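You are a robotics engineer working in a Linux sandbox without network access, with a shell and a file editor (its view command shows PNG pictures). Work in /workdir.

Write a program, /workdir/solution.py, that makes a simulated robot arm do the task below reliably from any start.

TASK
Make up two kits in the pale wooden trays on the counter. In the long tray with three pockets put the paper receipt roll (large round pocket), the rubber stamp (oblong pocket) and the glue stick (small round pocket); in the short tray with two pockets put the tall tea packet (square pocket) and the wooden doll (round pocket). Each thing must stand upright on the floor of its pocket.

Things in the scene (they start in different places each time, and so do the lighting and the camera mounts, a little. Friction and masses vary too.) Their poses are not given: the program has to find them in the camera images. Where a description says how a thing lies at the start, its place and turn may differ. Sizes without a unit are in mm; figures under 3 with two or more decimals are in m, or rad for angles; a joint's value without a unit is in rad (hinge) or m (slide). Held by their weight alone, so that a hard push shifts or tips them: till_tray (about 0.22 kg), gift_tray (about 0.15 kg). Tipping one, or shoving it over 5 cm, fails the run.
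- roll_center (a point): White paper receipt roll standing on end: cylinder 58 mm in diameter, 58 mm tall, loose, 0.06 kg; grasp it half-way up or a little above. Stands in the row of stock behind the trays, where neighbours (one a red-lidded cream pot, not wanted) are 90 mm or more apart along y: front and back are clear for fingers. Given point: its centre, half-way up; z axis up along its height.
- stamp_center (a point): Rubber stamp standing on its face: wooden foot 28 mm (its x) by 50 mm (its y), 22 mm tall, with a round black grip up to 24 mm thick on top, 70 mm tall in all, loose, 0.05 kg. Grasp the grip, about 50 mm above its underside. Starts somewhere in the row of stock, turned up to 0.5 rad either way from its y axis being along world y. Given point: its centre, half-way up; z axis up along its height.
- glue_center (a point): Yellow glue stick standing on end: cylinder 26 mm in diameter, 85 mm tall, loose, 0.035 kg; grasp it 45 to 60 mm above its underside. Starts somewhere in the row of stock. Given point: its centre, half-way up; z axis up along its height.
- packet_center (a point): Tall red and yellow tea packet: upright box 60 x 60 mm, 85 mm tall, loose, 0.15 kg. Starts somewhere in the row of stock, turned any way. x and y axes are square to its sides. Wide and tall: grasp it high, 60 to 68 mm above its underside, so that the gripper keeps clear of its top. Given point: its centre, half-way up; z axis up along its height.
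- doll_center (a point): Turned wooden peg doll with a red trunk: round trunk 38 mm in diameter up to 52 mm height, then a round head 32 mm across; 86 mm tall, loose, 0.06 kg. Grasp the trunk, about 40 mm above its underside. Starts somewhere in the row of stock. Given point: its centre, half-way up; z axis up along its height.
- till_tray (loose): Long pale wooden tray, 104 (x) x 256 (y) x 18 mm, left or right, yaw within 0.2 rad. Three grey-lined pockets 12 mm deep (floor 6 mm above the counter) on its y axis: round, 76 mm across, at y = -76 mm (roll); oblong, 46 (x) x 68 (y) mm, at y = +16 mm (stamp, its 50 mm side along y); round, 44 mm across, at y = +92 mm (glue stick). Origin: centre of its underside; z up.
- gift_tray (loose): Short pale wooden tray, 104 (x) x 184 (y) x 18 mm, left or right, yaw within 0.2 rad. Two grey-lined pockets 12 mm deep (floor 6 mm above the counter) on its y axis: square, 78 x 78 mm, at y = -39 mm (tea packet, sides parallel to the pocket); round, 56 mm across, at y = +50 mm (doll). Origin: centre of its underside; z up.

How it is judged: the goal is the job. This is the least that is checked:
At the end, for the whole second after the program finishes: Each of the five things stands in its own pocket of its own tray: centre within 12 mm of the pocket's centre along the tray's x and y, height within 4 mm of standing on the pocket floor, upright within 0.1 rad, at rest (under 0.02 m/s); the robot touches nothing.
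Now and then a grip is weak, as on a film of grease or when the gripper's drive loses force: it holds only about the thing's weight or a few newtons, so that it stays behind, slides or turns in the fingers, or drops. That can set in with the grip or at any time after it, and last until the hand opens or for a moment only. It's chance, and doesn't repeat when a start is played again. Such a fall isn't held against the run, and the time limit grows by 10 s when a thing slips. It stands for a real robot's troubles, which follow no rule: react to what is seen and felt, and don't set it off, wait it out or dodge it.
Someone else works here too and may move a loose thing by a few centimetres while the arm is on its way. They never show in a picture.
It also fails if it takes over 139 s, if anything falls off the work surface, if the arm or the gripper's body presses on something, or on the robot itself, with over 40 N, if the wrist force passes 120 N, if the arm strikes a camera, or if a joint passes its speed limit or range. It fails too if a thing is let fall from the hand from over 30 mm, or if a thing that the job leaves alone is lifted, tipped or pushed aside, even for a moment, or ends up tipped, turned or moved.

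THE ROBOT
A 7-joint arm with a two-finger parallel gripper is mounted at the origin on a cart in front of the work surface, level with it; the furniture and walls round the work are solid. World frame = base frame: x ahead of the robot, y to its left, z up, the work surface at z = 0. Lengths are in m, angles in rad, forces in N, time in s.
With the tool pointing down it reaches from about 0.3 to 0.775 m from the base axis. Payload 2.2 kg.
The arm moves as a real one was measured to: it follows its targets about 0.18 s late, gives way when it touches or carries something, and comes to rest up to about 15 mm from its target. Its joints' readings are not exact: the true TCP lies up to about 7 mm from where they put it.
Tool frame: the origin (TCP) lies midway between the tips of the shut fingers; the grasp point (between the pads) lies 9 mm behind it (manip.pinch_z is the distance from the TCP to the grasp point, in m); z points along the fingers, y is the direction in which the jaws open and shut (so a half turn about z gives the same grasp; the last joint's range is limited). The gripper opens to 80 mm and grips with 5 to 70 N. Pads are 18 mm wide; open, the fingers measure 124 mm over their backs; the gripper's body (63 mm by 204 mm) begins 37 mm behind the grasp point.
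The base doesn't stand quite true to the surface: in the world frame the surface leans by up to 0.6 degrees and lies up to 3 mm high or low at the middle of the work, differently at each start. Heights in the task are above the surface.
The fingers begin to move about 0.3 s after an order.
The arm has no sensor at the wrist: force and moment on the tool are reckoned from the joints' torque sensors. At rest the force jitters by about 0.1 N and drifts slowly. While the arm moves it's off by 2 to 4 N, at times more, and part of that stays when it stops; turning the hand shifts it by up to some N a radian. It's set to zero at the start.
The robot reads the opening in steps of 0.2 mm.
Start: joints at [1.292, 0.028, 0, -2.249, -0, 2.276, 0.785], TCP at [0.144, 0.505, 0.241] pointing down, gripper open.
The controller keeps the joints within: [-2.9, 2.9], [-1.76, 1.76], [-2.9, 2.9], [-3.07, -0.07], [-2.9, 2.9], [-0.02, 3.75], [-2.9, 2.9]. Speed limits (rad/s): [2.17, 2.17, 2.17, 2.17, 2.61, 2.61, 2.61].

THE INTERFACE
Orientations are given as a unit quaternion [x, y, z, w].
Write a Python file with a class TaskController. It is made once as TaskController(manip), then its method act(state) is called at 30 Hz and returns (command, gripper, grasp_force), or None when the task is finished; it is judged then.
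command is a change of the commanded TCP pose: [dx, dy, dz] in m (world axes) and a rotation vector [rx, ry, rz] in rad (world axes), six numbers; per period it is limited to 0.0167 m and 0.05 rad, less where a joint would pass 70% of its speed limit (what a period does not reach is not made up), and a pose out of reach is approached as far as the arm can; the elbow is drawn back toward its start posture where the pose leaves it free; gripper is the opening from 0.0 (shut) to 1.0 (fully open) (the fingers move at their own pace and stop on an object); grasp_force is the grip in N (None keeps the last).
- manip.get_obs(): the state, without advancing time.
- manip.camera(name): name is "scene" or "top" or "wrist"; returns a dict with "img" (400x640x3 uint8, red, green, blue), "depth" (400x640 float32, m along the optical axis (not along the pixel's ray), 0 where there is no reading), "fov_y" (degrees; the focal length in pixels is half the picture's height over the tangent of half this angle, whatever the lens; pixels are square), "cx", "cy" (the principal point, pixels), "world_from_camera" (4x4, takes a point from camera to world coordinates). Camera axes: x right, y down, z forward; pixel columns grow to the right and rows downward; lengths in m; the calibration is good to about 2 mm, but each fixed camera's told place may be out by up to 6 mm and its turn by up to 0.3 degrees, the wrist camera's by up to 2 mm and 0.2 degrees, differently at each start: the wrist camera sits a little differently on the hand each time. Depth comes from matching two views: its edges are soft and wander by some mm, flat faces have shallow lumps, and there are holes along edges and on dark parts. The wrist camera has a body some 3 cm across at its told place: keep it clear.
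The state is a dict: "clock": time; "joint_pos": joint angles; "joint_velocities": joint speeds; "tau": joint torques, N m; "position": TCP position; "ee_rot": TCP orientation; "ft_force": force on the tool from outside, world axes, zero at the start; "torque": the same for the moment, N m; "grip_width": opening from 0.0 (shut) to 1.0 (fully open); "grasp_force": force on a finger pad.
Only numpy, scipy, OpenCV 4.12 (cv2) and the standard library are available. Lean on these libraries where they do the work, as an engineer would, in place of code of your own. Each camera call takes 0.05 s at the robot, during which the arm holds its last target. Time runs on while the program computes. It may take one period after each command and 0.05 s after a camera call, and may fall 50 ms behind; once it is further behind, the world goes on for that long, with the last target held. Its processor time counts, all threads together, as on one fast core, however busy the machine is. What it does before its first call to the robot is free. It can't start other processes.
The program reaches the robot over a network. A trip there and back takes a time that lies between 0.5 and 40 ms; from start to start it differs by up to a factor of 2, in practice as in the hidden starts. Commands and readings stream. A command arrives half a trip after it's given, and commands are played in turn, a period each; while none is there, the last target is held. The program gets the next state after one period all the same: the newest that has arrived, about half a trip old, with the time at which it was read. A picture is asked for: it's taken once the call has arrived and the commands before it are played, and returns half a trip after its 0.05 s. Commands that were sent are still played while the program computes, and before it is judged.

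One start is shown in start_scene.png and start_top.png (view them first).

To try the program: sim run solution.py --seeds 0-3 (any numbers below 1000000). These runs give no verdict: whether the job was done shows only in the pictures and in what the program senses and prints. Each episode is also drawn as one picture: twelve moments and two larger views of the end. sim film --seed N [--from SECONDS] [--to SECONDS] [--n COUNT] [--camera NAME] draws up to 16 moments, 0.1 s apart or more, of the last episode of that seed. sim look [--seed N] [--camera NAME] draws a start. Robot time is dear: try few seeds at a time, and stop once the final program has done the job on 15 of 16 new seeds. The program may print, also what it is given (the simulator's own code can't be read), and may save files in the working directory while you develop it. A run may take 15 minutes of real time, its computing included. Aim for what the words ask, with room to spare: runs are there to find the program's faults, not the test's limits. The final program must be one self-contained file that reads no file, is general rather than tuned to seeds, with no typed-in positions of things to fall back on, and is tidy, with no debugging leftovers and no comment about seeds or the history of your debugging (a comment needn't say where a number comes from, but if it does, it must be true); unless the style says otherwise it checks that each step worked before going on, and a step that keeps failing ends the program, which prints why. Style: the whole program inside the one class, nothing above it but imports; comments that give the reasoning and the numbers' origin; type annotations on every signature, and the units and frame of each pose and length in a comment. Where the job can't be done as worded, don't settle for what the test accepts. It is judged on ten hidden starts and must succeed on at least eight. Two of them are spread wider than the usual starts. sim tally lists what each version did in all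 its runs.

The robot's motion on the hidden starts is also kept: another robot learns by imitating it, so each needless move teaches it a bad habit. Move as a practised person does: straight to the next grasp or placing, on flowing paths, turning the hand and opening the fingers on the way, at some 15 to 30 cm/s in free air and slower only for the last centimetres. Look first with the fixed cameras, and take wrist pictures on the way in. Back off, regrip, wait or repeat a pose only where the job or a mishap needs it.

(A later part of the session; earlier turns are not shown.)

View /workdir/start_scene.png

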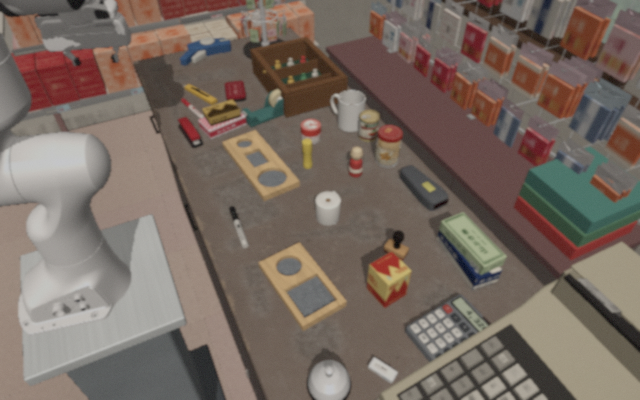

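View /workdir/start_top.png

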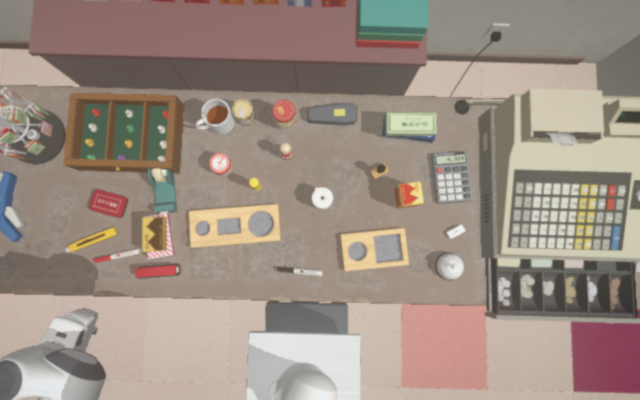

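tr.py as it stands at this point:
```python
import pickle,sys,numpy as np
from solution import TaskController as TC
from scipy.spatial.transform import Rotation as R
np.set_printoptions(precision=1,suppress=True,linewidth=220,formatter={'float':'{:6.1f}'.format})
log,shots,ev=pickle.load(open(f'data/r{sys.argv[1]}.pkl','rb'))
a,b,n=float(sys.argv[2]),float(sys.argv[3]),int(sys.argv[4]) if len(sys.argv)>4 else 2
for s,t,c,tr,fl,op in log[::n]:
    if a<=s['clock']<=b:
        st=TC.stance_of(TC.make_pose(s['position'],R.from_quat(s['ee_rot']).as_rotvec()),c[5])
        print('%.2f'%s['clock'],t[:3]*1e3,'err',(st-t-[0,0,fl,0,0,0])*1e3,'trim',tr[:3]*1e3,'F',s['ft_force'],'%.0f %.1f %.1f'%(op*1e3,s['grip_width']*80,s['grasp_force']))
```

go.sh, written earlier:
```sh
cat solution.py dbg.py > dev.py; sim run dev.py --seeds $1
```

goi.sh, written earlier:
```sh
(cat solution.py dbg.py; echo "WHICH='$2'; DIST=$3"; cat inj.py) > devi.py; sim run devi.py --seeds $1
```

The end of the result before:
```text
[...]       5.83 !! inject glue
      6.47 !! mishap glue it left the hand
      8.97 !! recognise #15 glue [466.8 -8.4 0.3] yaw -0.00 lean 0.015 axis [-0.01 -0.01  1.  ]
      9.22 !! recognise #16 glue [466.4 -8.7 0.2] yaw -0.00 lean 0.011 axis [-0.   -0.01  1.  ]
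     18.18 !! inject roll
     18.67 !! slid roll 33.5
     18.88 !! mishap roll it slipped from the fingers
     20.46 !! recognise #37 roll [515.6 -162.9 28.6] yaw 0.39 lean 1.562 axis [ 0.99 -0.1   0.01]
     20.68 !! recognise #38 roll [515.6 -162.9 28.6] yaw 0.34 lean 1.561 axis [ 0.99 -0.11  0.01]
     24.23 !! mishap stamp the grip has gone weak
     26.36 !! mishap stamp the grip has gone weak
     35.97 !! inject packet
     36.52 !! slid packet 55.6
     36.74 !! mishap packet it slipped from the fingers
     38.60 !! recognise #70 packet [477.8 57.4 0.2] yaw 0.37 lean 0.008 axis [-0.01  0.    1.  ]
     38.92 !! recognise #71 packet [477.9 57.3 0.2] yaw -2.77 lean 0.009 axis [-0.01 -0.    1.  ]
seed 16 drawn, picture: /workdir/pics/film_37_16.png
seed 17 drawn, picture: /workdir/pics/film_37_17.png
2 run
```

```bash
cd /workdir; awk '$1>61 && $1<67.5' data/e25.txt | cut -c1-150; python3 tr.py 25 62.8 63.7 2; grep -E "grasp (doll|glue)|plan" data/e23.txt | awk '$1>39 && $1<52'; python3 - <<'E'
import pickle,numpy as np,glob
for k in range(8,26):
    log,_,ev=pickle.load(open(f'data/r{k}.pkl','rb'))
    t=np.array([l[0]['clock'] for l in log]); F=np.array([l[0]['grasp_force'] for l in log])
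    for e in ev:
        if 'gone weak' in e:
            i=np.searchsorted(t,float(e.split()[0])); print(k,e,F[i-7:i+9].round(1))
    print(k,sum('gripped' in e for e in ev),end=' | ')
E
```

```bash
cd /workdir; sim film --seed 16 --from 63.2 --to 65 --n 4 --camera scene; sim film --seed 13 --from 40 --to 52 --n 4 --camera top
```

```text
 61.01 placed err [-1.2  1.   0.6 -4.4 10.8  7.1] [-3.  -1.1 -0.8]
 61.13    tray long tray [471.9 173.7 0.0] yaw -0.18 lean 0.000
 61.17    tray short tray [434.3 -93.6 0.0] yaw -0.12 lean 0.000
 61.23    grasp stamp 38.90
 61.43 PICK stamp [535.5 14.4 23.0] yaw -0.45 lean 1.759
 61.43    grasp stamp 38.90
 61.43 plan T 1.98 peak 137 goal [513. -33.  16.] [-0.25  0.06  1.12]
 62.23    fit #109 packet 0.04 thru 0.00 [431.8 -132.3 6.0] yaw -0.13 lean 0.009 tool [ 436. -129.  107.]
 62.23 FINAL packet True [2.8 -0.7 -0.0] yaw 0.00 lean 0.009
 62.23    fit #109 stamp 0.02 thru 0.00 [530.1 13.8 30.6] yaw -0.37 lean 1.889 tool [ 436. -129.  107.]
 62.92    fit #110 stamp 0.15 thru 0.02 [534.0 14.9 29.8] yaw -0.39 lean 1.874 tool [505. -44. 113.]
 63.23 gate err [-4.5  1.1] bias [-0.9  0.3  1.2 -5.9 -0.4 -0.2]
 63.39    fit #111 stamp 0.14 thru 0.01 [532.5 16.1 29.8] yaw -0.38 lean 1.874 tool [516. -33.  48.]
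 63.59 !! back off touched something on the way [-3.1 -0.7 11.9] [  8.6  -2.7  28.2  -8.1 -45.5  -3.9]
 64.12    grasp stamp 43.27
 64.12 plan T 0.91 peak 83 goal [514. -31.  16.] [-0.12  0.05  1.2 ]
 64.45    fit #112 stamp 0.13 thru 0.01 [533.0 15.1 29.8] yaw -0.37 lean 1.873 tool [521. -34.  81.]
 64.84    fit #113 stamp 0.14 thru 0.01 [532.2 15.8 29.8] yaw -0.37 lean 1.874 tool [517. -30.  49.]
 64.84 gate err [5.4 2.6] bias [-0.2 -0.   1.2 -8.2 -4.2 -1.1]
 64.91 !! back off touched something on the way [-3.7  0.6 13.1] [  6.3   2.8  23.7   5.9 -19.2  -2.3]
 65.47    grasp stamp 49.04
 65.47 plan T 0.90 peak 84 goal [514. -32.  16.] [-0.12  0.05  1.2 ]
 65.80    fit #114 stamp 0.12 thru 0.01 [532.6 15.4 29.8] yaw -0.37 lean 1.874 tool [520. -29.  81.]
 66.10 gate err [1.7 6. ] bias [ 0.4 -0.3  1.2 -8.8 -4.4 -1.8]
 66.33    fit #115 stamp 0.14 thru 0.02 [532.0 16.3 29.8] yaw -0.37 lean 1.875 tool [512. -29.  33.]
 66.80    tray long tray [471.9 172.6 0.0] yaw -0.17 lean 0.000
 66.83    tray short tray [433.2 -88.7 0.0] yaw -0.09 lean 0.000
 67.46    fit #117 stamp 0.14 thru 0.02 [532.4 16.6 29.8] yaw -0.40 lean 1.877 tool [513. -33.  17.]
 67.46    held True [ 1.8  3.8 53.9] tilt 2.006 gap 20.4 F 30.0
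 67.46 gripped err [-0.2 -1.   0.6  1.1 -2.4  2.5]
 67.46 PLACE stamp
 67.46 plan T 2.14 peak 95 goal [ 538. -269.   17.] [-0.12  0.04  1.21]
62.83 [ 512.6  -34.6   71.2] err [ -11.5  -15.2   50.0    9.1  -12.5   47.5] trim [  -0.8    0.4    1.6] F [   0.9    0.6    1.3] 52 52.6 0.0
62.99 [ 513.7  -33.5   57.2] err [  -2.7    1.4   31.7    4.3  -59.4   26.3] trim [  -0.7    1.0    1.5] F [  -1.5   -0.2    0.6] 52 52.1 0.0
63.06 [ 514.2  -33.0   46.2] err [  -2.8    2.9   31.6    1.3  -72.7   20.7] trim [  -0.8    1.8    1.5] F [  -1.6   -1.3    1.1] 52 51.9 0.0
63.12 [ 514.4  -32.8   39.2] err [  -3.9    2.6   28.2   -1.4  -67.9   16.7] trim [  -1.2    2.3    1.4] F [  -0.5   -2.3    0.2] 52 51.9 0.0
63.19 [ 514.5  -32.7   35.6] err [  -4.4    1.8   21.1   -3.8  -57.1   16.9] trim [  -1.8    2.6    1.4] F [  -1.8   -0.1    1.1] 52 51.9 0.0
63.26 [ 514.6  -32.6   30.2] err [  -3.7    0.6   17.3   -4.9  -48.0   15.8] trim [  -2.2    2.6    1.3] F [ -11.9    2.3   56.7] 52 51.9 32.7
63.42 [ 514.2  -32.1   23.9] err [   5.0   -1.9   24.5   -7.7  -43.8    1.9] trim [  -1.3    2.3    1.5] F [  -4.0    0.5   12.2] 52 51.9 6.0
63.49 [ 513.9  -31.8   22.0] err [   6.9   -2.5   26.5   -7.9  -44.0   -2.3] trim [  -0.4    2.0    1.5] F [  -3.2   -0.0   13.4] 52 51.9 6.2
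63.56 [ 513.8  -31.6   20.1] err [   8.2   -2.7   28.3   -8.0  -45.2   -3.9] trim [   0.6    1.7    1.7] F [  -5.1   -1.3   16.3] 52 51.9 7.6
63.62 [ 522.4  -34.4   51.4] err [   0.1   -0.0   -3.1   -8.1  -45.6   -3.9] trim [   0.5    0.3    1.5] F [  -3.8   -1.6   18.1] 52 51.9 8.6
63.69 [ 522.4  -34.4   58.9] err [   0.1   -0.0  -10.6   -8.1  -45.5   -3.9] trim [   1.5    0.3    1.5] F [  -4.2   -1.6   19.1] 52 51.9 9.4
 39.52    grasp glue 7.93
 39.56    grasp doll 6.59
 39.56    grasp doll 6.59
 39.56 plan T 1.75 peak 160 goal [583.  74.   8.] [ 0.01 -0.01  1.43]
 42.45 plan T 1.20 peak 47 goal [584.  37.  12.] [ 0.02 -0.01  1.44]
 45.71    grasp glue 6.46
 45.74    grasp doll 5.78
 45.74    grasp doll 5.78
 45.74 plan T 1.25 peak 160 goal [584.  34.   8.] [ 0.01 -0.01  1.44]
 47.97 plan T 1.18 peak 47 goal [583.  69.  11.] [ 0.02 -0.01  1.44]
 51.19    grasp glue 6.46
 51.23    grasp doll 5.64
 51.23    grasp doll 5.64
 51.23 plan T 1.31 peak 160 goal [583.  46.   8.] [0.01 0.   1.46]
8 6 | 9 5 | 10 5 | 11  32.86 !! mishap doll the grip has gone weak [ 0.   0.   1.9 29.9 29.9 16.9  5.3  2.3  2.3  2.3  2.3  2.3  2.3  2.3
  2.3  2.3]
11 6 | 12 5 | 13 5 | 14 5 | 15 5 | 16 5 | 17 5 | 18   4.76 !! mishap packet the grip has gone weak [ 0.   0.1 29.9 29.9 29.9 16.9  5.5  3.1  3.   3.   3.   3.   3.   3.
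  3.   3. ]
18  34.98 !! mishap stamp the grip has gone weak [ 0.1 30.1 30.  30.  30.  22.5  7.1  2.6  2.6  2.6  2.6  2.6  2.6  2.6
  2.6  2.6]
18 7 | 19 1 | 20 9 | 21  63.23 !! mishap stamp the grip has gone weak [ 0.   0.2 19.2 30.  30.  22.5  7.1  2.5  2.5  2.5  2.5  2.5  2.5  2.5
  2.5  2.5]
21 10 | 22  39.11 !! mishap glue the grip has gone weak [ 0.   0.   0.1 29.9 29.9 16.8  5.3  2.1  2.1  2.1  2.1  2.1  2.1  2.1
  2.1  2.1]
22  58.75 !! mishap doll the grip has gone weak [ 0.   0.   0.   0.2 29.9 30.1 11.4  8.5  7.8  7.8  7.8  7.8  7.8  7.8
  7.8  7.8]
22 10 | 23  13.53 !! mishap roll the grip has gone weak [ 0.   0.  30.1 30.  30.  30.  16.8  5.3  1.2  1.2  1.2  1.2  1.2  1.2
  1.2  1.2]
23  27.03 !! mishap packet the grip has gone weak [ 0.   5.4 30.  30.  30.  22.5 10.4  8.5  8.   8.   8.   8.   8.   8.
  8.   8. ]
23 14 | 24  24.23 !! mishap stamp the grip has gone weak [ 0.   0.2 30.  30.  30.  22.5  7.1  3.1  3.1  3.1  3.1  3.1  3.1  3.1
  3.1  3.1]
24  26.36 !! mishap stamp the grip has gone weak [ 0.   0.1 30.  30.  30.  16.8  5.5  3.   3.   3.   3.   3.   3.   3.
  3.   3. ]
24 11 | 25 11 |
```

```text
picture: /workdir/pics/part_2_16.png
picture: /workdir/pics/part_3_13.png
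```

```bash
cd /workdir && wc -l solution.py && sed -n 1,420p solution.py
```

```bash
cd /workdir && sed -n 420,780p solution.py
```

```bash
cd /workdir && sed -n 780,1200p solution.py; cat go.sh goi.sh; cat dbg.py
```

```text
1219 solution.py
from collections import deque
from collections.abc import Callable, Generator
from dataclasses import dataclass, field
from itertools import permutations
from typing import Any

import cv2
import numpy as np
from scipy import ndimage, signal
from scipy.interpolate import BPoly
from scipy.optimize import least_squares
from scipy.spatial.transform import Rotation


class TaskController:
    """Stands five things in their pockets in two trays.

    The top camera gives the layout. The pockets leave only 9 mm all round, less than that camera
    and the joint readings can be out by, so the wrist camera measures each thing on the way in,
    and both the held thing and its tray on the way to the pocket: their errors then cancel.

    Units are m, rad, s and N throughout. Frames:
      counter  world x and y, with z measured from the counter's surface (the default below)
      thing    origin in the middle of its underside, z along its height; a tray's likewise
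      tool     origin at the TCP, z along the fingers, y along the jaws, wrist camera toward +x
    A "pose" is a 4x4 matrix. A "stance" is a tool pose as [x, y, z, tilt x, tilt y, yaw]: pointing
    down, turned by yaw about z, then tilted by a rotation vector. Its yaw is not wrapped, so it
    also tells which way round the last joint has gone.
    """

    Array = np.ndarray
    Steps = Generator[None, None, Any]  # yields once per control period

    PERIOD = 1 / 30  # s
    LAG = 0.2  # s from command to reading: the arm's 0.18 s and a typical trip over the network
    SPEED = 0.27  # m/s in free air
    TURN_SPEED = 1.1  # rad/s, leaving room under the 1.5 rad/s cap to catch up after a picture
    ACCELERATION = 0.7  # m/s^2
    GRIP_FORCE = 30.0  # N, twenty times the weight of the heaviest thing
    JAWS = 0.080  # m, fully open
    FINGER_GAP = 0.014  # m left between each open pad and the thing, where the jaws allow
    RIM, POCKET_FLOOR = 0.018, 0.006  # m above the counter
    TRAY_HALF_X = 0.052  # m, the same for both trays
    SLIGHT_TILT = 0.2  # rad, up to which a thing or the hand is treated as upright
    TRIES = 8  # per thing, before giving up

    # The arm's links as modified Denavit-Hartenberg rows (a in m, alpha in quarter turns, d in m).
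    # They are a Franka arm's, which the readings match; the last d reaches the TCP.
    LINKS = ((0, 0, 0.333), (0, -1, 0), (0, 1, 0.316), (0.0825, 1, 0), (-0.0825, -1, 0.384), (0, 1, 0),
             (0.088, 1, 0.2192))
    RANGES = np.array([[-2.9, 2.9], [-1.76, 1.76], [-2.9, 2.9], [-3.07, -0.07], [-2.9, 2.9], [-0.02, 3.75],
                       [-2.9, 2.9]])  # rad
    TOP_SPEEDS = np.array([2.17] * 4 + [2.61] * 3)  # rad/s
    # From fits to logged moves: what friction makes each joint stop short by (rad, rounded down), and
    # how much longer it lags than the quickest joints (s).
    PLAY = np.array([2, 7, 1, 10, 10, 8, 21]) / 1000
    EXTRA_LAG = np.array([0.0, 0.09, 0.01, 0.09, 0.06, 0.13, 0.03])

    # Maps cover the counter within the arm's reach, and a margin: [x, y] in m.
    MAP_LOW, MAP_HIGH, CELL = np.array([0.26, -0.56]), np.array([0.90, 0.64]), 0.004
    MAP_SHAPE = tuple(np.rint((MAP_HIGH - MAP_LOW) / CELL).astype(int))
    MARGINS = (0.004, 0.008, 0.012, 0.016, 0.020, 0.024)  # m, sideways room is judged in these steps

    # Each thing's distance field: 1 mm voxels from this corner (thing frame, m), which leaves at
    # least 30 mm round the largest thing.
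    VOXEL, FIELD_CORNER, FIELD_SHAPE = 0.001, np.array([-0.0595, -0.0595, -0.0295]), (120, 120, 146)

    class Mishap(Exception):
        """A step went wrong in a way that is worth another try."""

    class Failure(Exception):
        """The job can't be finished."""

    @dataclass(eq=False)
    class Tray:
        name: str
        half_y: float  # m
        pockets: dict[str, tuple[float, ...]]  # thing: (y, radius) or (y, half x, half y), m, tray frame
        pose: np.ndarray = field(default_factory=lambda: np.eye(4))  # counter frame

    @dataclass(eq=False)
    class Thing:
        name: str
        height: float  # m
        width: float  # m, the most that has to pass between the pads
        hold: float  # m, height of the grasp point in the thing frame
        colour: tuple[float, float, float, float]  # of its top: least and most saturation, then brightness
        outline: tuple[tuple[float, float], ...] = ()  # turned part: (z, radius) in mm, thing frame
        block: tuple[float, float, float] = (0, 0, 0)  # square part: half x, half y, height in mm
        fits: int = 36  # evenly spaced turns about its axis at which it fits its pocket
        pose: np.ndarray = field(default_factory=lambda: np.eye(4))  # counter frame
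        distance: np.ndarray | None = None  # signed distance to its surface on the voxels, m
        skin: np.ndarray | None = None  # points on its surface, thing frame, m
        lost: bool = False
        done: bool = False
        tries: int = 0
        blocked: list[np.ndarray] = field(default_factory=list)  # stances at which the hand was stopped

    @dataclass(eq=False)
    class View:
        points: np.ndarray  # counter frame, m
        colours: np.ndarray  # saturation and brightness of each point, 0 to 1
        depth: np.ndarray  # picture of the nearest reading round each pixel, m
        projection: np.ndarray  # 3x4, counter frame to pixels times depth
        eye: np.ndarray  # the camera's place, counter frame, m
        noise: float  # scatter of the counter's points about its plane, m
        tool: np.ndarray | None  # the tool's pose when a wrist picture was taken, counter frame

    def __init__(self, manip: Any) -> None:
        # Sizes are the task's; the doll's and the stamp's curves and the colours were measured in
        # the cameras. The palm is 37 mm behind the grasp point, so the 86 mm doll can't be held
        # lower than 49 mm: at 51 mm the fingertips still reach its trunk. The glue stick is held
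        # high enough for the wrist camera to see its top, which shows whether it slides.
        self.things = [
            self.Thing("roll", 0.058, 0.058, 0.038, (0.0, 0.2, 0.3, 1.0), outline=((0, 29), (58, 29))),
            self.Thing("stamp", 0.070, 0.024, 0.054, (0.0, 1.0, 0.0, 0.4), block=(14, 25, 22), fits=2,
                       outline=((22, 8.3), (36, 7.2), (52, 12.2), (64, 11.4), (69, 6), (70, 2))),
            self.Thing("glue", 0.085, 0.026, 0.057, (0.43, 1.0, 0.3, 1.0),
                       outline=((0, 12.6), (12, 12.6), (14, 11.6), (51, 11.6), (54, 13.1), (85, 13.1))),
            self.Thing("packet", 0.085, 0.060, 0.063, (0.3, 1.0, 0.2, 1.0), block=(30, 30, 85), fits=4),
            self.Thing("doll", 0.086, 0.038, 0.051, (0.05, 0.47, 0.3, 1.0),
                       outline=((0, 19), (24, 18.6), (29, 17.2), (45, 16), (53, 10), (62, 15), (70, 16),
                                (82, 11.5), (86, 4))),
        ]
        self.trays = [
            self.Tray("long tray", 0.128,
                      {"roll": (-0.076, 0.038), "stamp": (0.016, 0.023, 0.034), "glue": (0.092, 0.022)}),
            self.Tray("short tray", 0.092, {"packet": (-0.039, 0.039, 0.039), "doll": (0.050, 0.028)}),
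        ]
        for thing in self.things:
            self.build_model(thing)

        # Share of a command still to be carried out, against its age in s: a dead time and a damped
        # second-order lag, rounded from a fit to logged moves.
        ages, response = signal.step(([1.0], [1 / 10.0**2, 2 * 0.7 / 10.0, 1.0]), T=np.linspace(0, 1, 101))
        self.still_due = (ages + 0.06, 1 - response)

        self.manip = manip
        self.state: dict[str, Any] = {}
        self.script = self.job()
        self.target = np.zeros(6)  # stance the tool should take, counter frame
        self.velocity = np.zeros(6)  # its rate of change in this period, per s
        self.command = np.zeros(6)  # stance commanded so far, world frame
        self.sent: deque[tuple[float, np.ndarray]] = deque([(0.0, np.zeros(6))], maxlen=32)
        self.trim = np.zeros(6)  # stance error from friction and sag, which the command makes up for
        self.bias = np.zeros(6)  # its long-term mean
        self.backlog = 0.0  # m by which speed limits kept the last command short; a radian counts 0.2 m
        self.grounded = False  # whether the fingers are on something that stands on the counter
        self.slack = np.zeros(7)  # rad, how far each joint is led against its friction
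        self.lead = np.zeros(6)  # how far the tool's command is led in all: m and rad, world axes
        self.opening = self.JAWS  # m, as ordered
        self.squeeze = self.GRIP_FORCE  # N, as ordered
        self.forces: deque[np.ndarray] = deque([np.zeros(3)], maxlen=3)  # N, world axes, latest readings
        self.force_level = np.zeros(3)  # N, world axes: the force reading's drifting zero
        self.plane = np.zeros(3)  # the counter in the world: z = plane @ [x, y, 1]
        self.floor = 0.0  # m, world z of the counter under the tool, smoothed
        self.camera_from_tool = np.eye(4)  # wrist camera's mount
        self.clutter = np.zeros(self.MAP_SHAPE, np.float32)  # m, height of all that is left alone
        self.offsets: dict[str, np.ndarray] = {}  # first wrist sighting less top camera's, [x, y] in m
        self.shift = np.zeros(2)  # m, their median: takes the top camera's x and y to the arm's
        self.replan = False  # whether something has turned up away from where this move took it to be
        self.stopped = False  # whether the hand had to back off since this was last cleared
        self.held = np.eye(4)  # pose of the held thing, tool frame
        self.unchecked: TaskController.Thing | None = None  # let go of, but not yet seen standing

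    # ------------------------------------------------------------------ control loop

    def act(self, state: dict[str, Any]) -> tuple[Array, float, float] | None:
        """Runs the job for one period; returns the pose change (m, rad, world axes) and the grip."""
        self.state, self.velocity = state, np.zeros(6)
        self.forces.append(state["ft_force"])
        try:
            next(self.script)
        except StopIteration:
            return None
        except self.Failure as why:
            print(f"Giving up: {why}")
            return None
        return self.servo(), self.opening / self.JAWS, self.squeeze

    def servo(self) -> Array:
        """The pose change (m, rad, world axes) that makes the arm follow self.target."""
        now = self.state["clock"]
        self.force_level += (self.state["ft_force"] - self.force_level) * self.PERIOD / 1.0
        self.floor += (self.plane @ [*self.target[:2], 1.0] - self.floor) * 0.2

        # Comparing the reading with where the lag alone would have put the arm isolates the error
        # that remains. It is trimmed out along the axes that are nearly at rest, where the lag
        # model can't be wrong by much: above all sideways, during a descent. Most of it changes
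        # from move to move, so between rests the trim falls back on its long-term mean.
        times, steps = map(np.array, zip(*self.sent))
        due = np.interp(now - times, *self.still_due, right=0.0) @ steps
        miss = self.reading() - (self.command - due)
        sideways = np.hypot(*due[:2]) / 0.010
        calm = np.exp(-np.array([sideways, sideways, due[2] / 0.004] + [np.hypot(sideways, due[5] / 0.03)] * 3) ** 2)
        free = np.array([1, 1, not self.grounded, 1, 1, 1])  # trimming the height would only press harder
        self.bias += free * calm * (miss - self.bias) * 0.008
        self.trim += free * (calm * [1, 1, 1, 0, 0, 0] * (miss - self.bias) + self.bias - self.trim) * 0.10

        # Friction holds each joint back in the direction it last moved, and some joints lag more than
        # others, which would bend a fast path by 20 mm. The command leads by both.
        step = self.target + [0, 0, self.floor, 0, 0, 0] - self.trim - self.command
        jacobian = self.kinematics(self.state["joint_pos"] + self.LAG * self.state["joint_velocities"])[1]
        inverse = np.linalg.pinv(jacobian)
        self.slack = np.clip(self.slack + 1.5 * inverse @ step, -self.PLAY, self.PLAY)
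        extra = 0.6 * (jacobian @ (self.slack + self.EXTRA_LAG * (inverse @ self.velocity)) - self.lead)

        def change(share: float) -> np.ndarray:  # m and rad, world axes, for this share of the step
            leads = np.array([self.lead, self.lead + share * extra])
            stances = np.array([self.command, self.command + share * step])
            before, after = self.make_pose(0.0, leads[:, 3:]) @ self.pose_of(stances)
            turn = Rotation.from_matrix(after[:3, :3] @ before[:3, :3].T).as_rotvec()
            return np.r_[share * (step + extra)[:3], turn]

        # What the robot's controller cuts off a step is lost, so keep inside its limits: 16.7 mm,
        # 0.05 rad and 70% of each joint's speed, of which the elbow's drift takes some.
        whole = change(1.0)
        part = 1 / max(1.0, np.linalg.norm(whole[:3]) / 0.0165, np.linalg.norm(whole[3:]) / 0.048,
                       *(abs(inverse @ whole) / (0.58 * self.TOP_SPEEDS * self.PERIOD)))
        result = change(part)
        self.command, self.lead = self.command + part * step, self.lead + part * extra
        self.sent.append((now, part * step))
        self.backlog = (1 - part) * float(np.linalg.norm(step * [1, 1, 1, 0.2, 0.2, 0.2]))
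        return result

    def reading(self) -> Array:
        """The measured stance, world frame."""
        pose = self.make_pose(self.state["position"], Rotation.from_quat(self.state["ee_rot"]).as_rotvec())
        return self.stance_of(pose, self.command[5])

    def error(self) -> Array:
        """Measured stance less the target (m, rad)."""
        return self.reading() - self.target - [0, 0, self.floor, 0, 0, 0]

    def gap(self) -> float:
        """Measured distance between the pads, m."""
        return self.state["grip_width"] * self.JAWS

    def push(self) -> Array:
        """Force that has come onto the tool within about the last second, N, world axes."""
        return np.median(self.forces, axis=0) - self.force_level

    def until(self, condition: Callable[[], bool], timeout: float) -> Steps:
        """Holds the target until the condition is met; returns whether that was within timeout s."""
        end = self.state["clock"] + timeout
        while not condition():
            if self.state["clock"] > end:
                return False
            yield
        return True

    # ------------------------------------------------------------------ geometry

    @staticmethod
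    def make_pose(place: Any, turn: Any = (0.0, 0.0, 0.0)) -> Array:
        """Pose(s) from place(s) in m and rotation vector(s) in rad, in the caller's frame."""
        rotation = Rotation.from_rotvec(turn).as_matrix()
        pose = np.zeros(rotation.shape[:-2] + (4, 4))
        pose[..., :3, :3], pose[..., :3, 3], pose[..., 3, 3] = rotation, place, 1.0
        return pose

    @staticmethod
    def apply(pose: Array, points: Array) -> Array:
        """Takes points (m) out of the frame(s) that the pose(s) describe."""
        return points @ np.swapaxes(pose[..., :3, :3], -1, -2) + pose[..., None, :3, 3]

    @classmethod
    def spins(cls, count: int) -> Array:
        """Poses turned about z in `count` even steps."""
        return cls.make_pose(0.0, np.outer(np.arange(count), [0, 0, 2 * np.pi / count]))

    @classmethod
    def pose_of(cls, stance: Array) -> Array:
        """Tool pose(s) for stance(s), in the same frame."""
        tilt = cls.make_pose(stance[..., :3], stance[..., 3:] * [1, 1, 0])
        return tilt @ cls.make_pose(0.0, stance[..., 3:] * [0, 0, 1]) @ np.diag([1.0, -1, -1, 1])

    @staticmethod
    def stance_of(pose: Array, near: Any) -> Array:
        """Stance(s) for tool pose(s), in the same frame, with the yaw within pi of `near` (rad)."""
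        axis = pose[..., :3, 2]
        tilt = np.cross([0.0, 0.0, -1.0], axis)
        tilt /= np.sinc(np.arccos(np.clip(-axis[..., 2:], -0.999, 1.0)) / np.pi)
        side = Rotation.from_rotvec(-tilt).apply(pose[..., :3, 0])
        yaw = (np.arctan2(side[..., 1], side[..., 0]) - near + np.pi) % (2 * np.pi) - np.pi + near
        return np.concatenate([pose[..., :3, 3], tilt[..., :2], yaw[..., None]], axis=-1)

    @staticmethod
    def lean(pose: Array) -> float:
        """Angle between a thing's axis and the vertical (rad), from its pose in the counter frame."""
        return float(np.arccos(np.clip(pose[2, 2], -1.0, 1.0)))

    @staticmethod
    def heading(pose: Array) -> float:
        """Yaw of an upright pose in the counter frame, rad."""
        return float(np.arctan2(pose[1, 0], pose[0, 0]))

    @classmethod
    def kinematics(cls, joints: Array) -> tuple[Array, Array]:
        """The seven links' poses and the TCP's Jacobian (world frame) at joint angles in rad."""
        frames = [np.eye(4)]
        for (a, quarters, d), angle in zip(cls.LINKS, joints):
            ca, sa, c, s = 1 - abs(quarters), quarters, np.cos(angle), np.sin(angle)
            frames.append(frames[-1] @ [[c, -s, 0, a], [s * ca, c * ca, -sa, -sa * d],
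                                        [s * sa, c * sa, ca, ca * d], [0, 0, 0, 1]])
        links = np.array(frames[1:])
        axes, origins = links[:, :3, 2], links[:, :3, 3]
        return links, np.vstack([np.cross(axes, origins[-1] - origins).T, axes.T])

    def build_model(self, thing: Thing) -> None:
        """Fills in a thing's distance field and surface points (thing frame, m)."""
        grid = np.moveaxis(np.indices(self.FIELD_SHAPE), 0, -1) * self.VOXEL + self.FIELD_CORNER
        x, y, z = np.moveaxis(grid * 1000, -1, 0)
        inside = (abs(x) < thing.block[0]) & (abs(y) < thing.block[1]) & (z > 0) & (z < thing.block[2])
        if thing.outline:
            inside |= np.hypot(x, y) < np.interp(z, *np.transpose(thing.outline), left=0, right=0)
        voxels = np.where(inside, 0.5 - ndimage.distance_transform_edt(inside),
                          ndimage.distance_transform_edt(~inside) - 0.5)
        thing.distance = ndimage.gaussian_filter(voxels * self.VOXEL, 0.7)
        thing.skin = np.random.default_rng(0).permutation(grid[voxels == -0.5])[:3000]

    def thing_distance(self, thing: Thing, points: Array) -> Array:
        """Signed distance (m) from points in the thing frame to its surface, levelling off far out."""
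        voxels = (points - self.FIELD_CORNER).T / self.VOXEL
        return ndimage.map_coordinates(thing.distance, voxels, order=1, mode="nearest")

    def face_distance(self, tray: Tray, points: Array) -> Array:
        """Signed distance (m) from [x, y] in the tray frame to the edges of its top face."""
        x, y = abs(points[..., 0]), points[..., 1]
        distance = np.maximum(x - self.TRAY_HALF_X, abs(y) - tray.half_y)
        for middle, *size in tray.pockets.values():
            depth = (size[0] - np.hypot(x, y - middle) if len(size) == 1
                     else np.minimum(size[0] - x, size[1] - abs(y - middle)))
            distance = np.maximum(distance, depth)
        return distance

    def tray_for(self, thing: Thing) -> Tray:
        return next(tray for tray in self.trays if thing.name in tray.pockets)

    def pocket(self, thing: Thing) -> Array:
        """Pose of the floor of a thing's pocket, counter frame."""
        tray = self.tray_for(thing)
        return tray.pose @ self.make_pose([0.0, tray.pockets[thing.name][0], self.POCKET_FLOOR])

    def in_pocket(self, thing: Thing) -> bool:
        """Whether the thing, as last seen, stands on the floor of its pocket."""
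        x, y, z = (np.linalg.inv(self.pocket(thing)) @ thing.pose)[:3, 3]
        return bool(max(abs(x), abs(y)) < 0.012 and abs(z) < 0.004 and self.lean(thing.pose) < 0.1)

    # ------------------------------------------------------------------ maps

    def cells(self, points: Array) -> tuple[Array, Array]:
        """Map indices of points in the counter frame (m)."""
        index = ((points[..., :2] - self.MAP_LOW) / self.CELL).astype(int)
        return (index[..., 0].clip(0, self.MAP_SHAPE[0] - 1), index[..., 1].clip(0, self.MAP_SHAPE[1] - 1))

    def swell(self, heights: Array, margin: float) -> Array:
        """A height map (m) with everything on it widened by the margin (m)."""
        offsets = np.arange(-round(margin / self.CELL), round(margin / self.CELL) + 1) * self.CELL
        return cv2.dilate(heights, np.uint8(np.hypot(offsets, offsets[:, None]) < margin + self.CELL / 2))

    def kit_heights(self, without: Thing | None = None) -> Array:
        """Height map (m) of the trays, pockets filled in, and of the things but one."""
        heights = np.zeros(self.MAP_SHAPE, np.float32)
        for tray in self.trays:
            corners = np.array([[1, 1, 0], [1, -1, 0], [-1, -1, 0], [-1, 1, 0]]) * [self.TRAY_HALF_X, tray.half_y, 0]
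            rows, columns = self.cells(self.apply(tray.pose, corners))
            cv2.fillConvexPoly(heights, np.int32(np.c_[columns, rows]), self.RIM)
        for thing in self.things:
            if thing is not without:
                skin = self.apply(thing.pose, thing.skin)
                np.maximum.at(heights, self.cells(skin), np.float32(skin[:, 2]))
        return heights

    def heights(self, without: Thing | None = None) -> Array:
        """Height map (m) of all that is on the counter, but for one thing."""
        clutter = ndimage.shift(self.clutter, np.rint(self.shift / self.CELL), order=0)
        return np.maximum(clutter, self.kit_heights(without))

    # ------------------------------------------------------------------ seeing

    def snap(self, camera: str) -> View:
        """Takes a picture and turns it into points in the counter frame (m)."""
        shot = self.manip.camera(camera)
        self.state = self.manip.get_obs()
        stride = 2 if camera == "wrist" else 1  # the wrist camera has pixels to spare
        depth = cv2.medianBlur(shot["depth"], 3)[::stride, ::stride]
        mount = self.make_pose([*self.shift * (camera == "top"), 0.0]) @ shot["world_from_camera"]
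        focal = depth.shape[0] / 2 / np.tan(np.radians(shot["fov_y"]) / 2)
        lens = np.array([[focal, 0, shot["cx"] / stride], [0, focal, shot["cy"] / stride], [0, 0, 1]])
        rows, columns = np.indices(depth.shape).reshape(2, -1)
        rays = np.c_[columns, rows, np.ones(rows.size)] @ (mount[:3, :3] @ np.linalg.inv(lens)).T
        points = rays * depth.reshape(-1, 1) + mount[:3, 3]
        keep = (depth.ravel() > 0) & (points[:, 2] > -0.04)
        for axis in (0, 1):
            keep &= (points[:, axis] > self.MAP_LOW[axis]) & (points[:, axis] < self.MAP_HIGH[axis])

        plane, noise = self.fit_counter(points[keep][::11])
        level = np.eye(4)
        level[2, [0, 1, 3]] -= plane
        tool = None
        if camera == "wrist":
            self.plane = plane
            tool = mount @ self.camera_from_tool
            tool[:, 3] = level @ tool[:, 3]
            # The pads are 18 mm wide and the fingers under 30 mm thick; blank them with a margin.
            x, y, z = self.apply(np.linalg.inv(mount @ self.camera_from_tool), points).T
            keep &= ~((abs(x) < 0.018) & (z < 0.004) & (abs(abs(y) - self.gap() / 2 - 0.015) < 0.018))
        colours = cv2.cvtColor(shot["img"][::stride, ::stride], cv2.COLOR_RGB2HSV).reshape(-1, 3)[keep, 1:] / 255
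        nearest = cv2.erode(np.where(depth > 0, depth, np.float32(np.inf)), np.ones((3, 3)))
        return self.View(self.apply(level, points[keep]), colours, nearest,
                         lens @ np.linalg.inv(level @ mount)[:3], (level @ mount)[:3, 3], noise, tool)

    def fit_counter(self, points: Array) -> tuple[Array, float]:
        """The counter's plane (as self.plane) and scatter (m), from points in the world frame (m)."""
        terms = np.c_[points[:, :2], np.ones(len(points))]
        rise = points[:, 2] - terms @ self.plane
        near = abs(rise) < 0.025  # the cameras and the arm disagree by less than this
        if near.sum() < 200:
            return self.plane, 0.003
```

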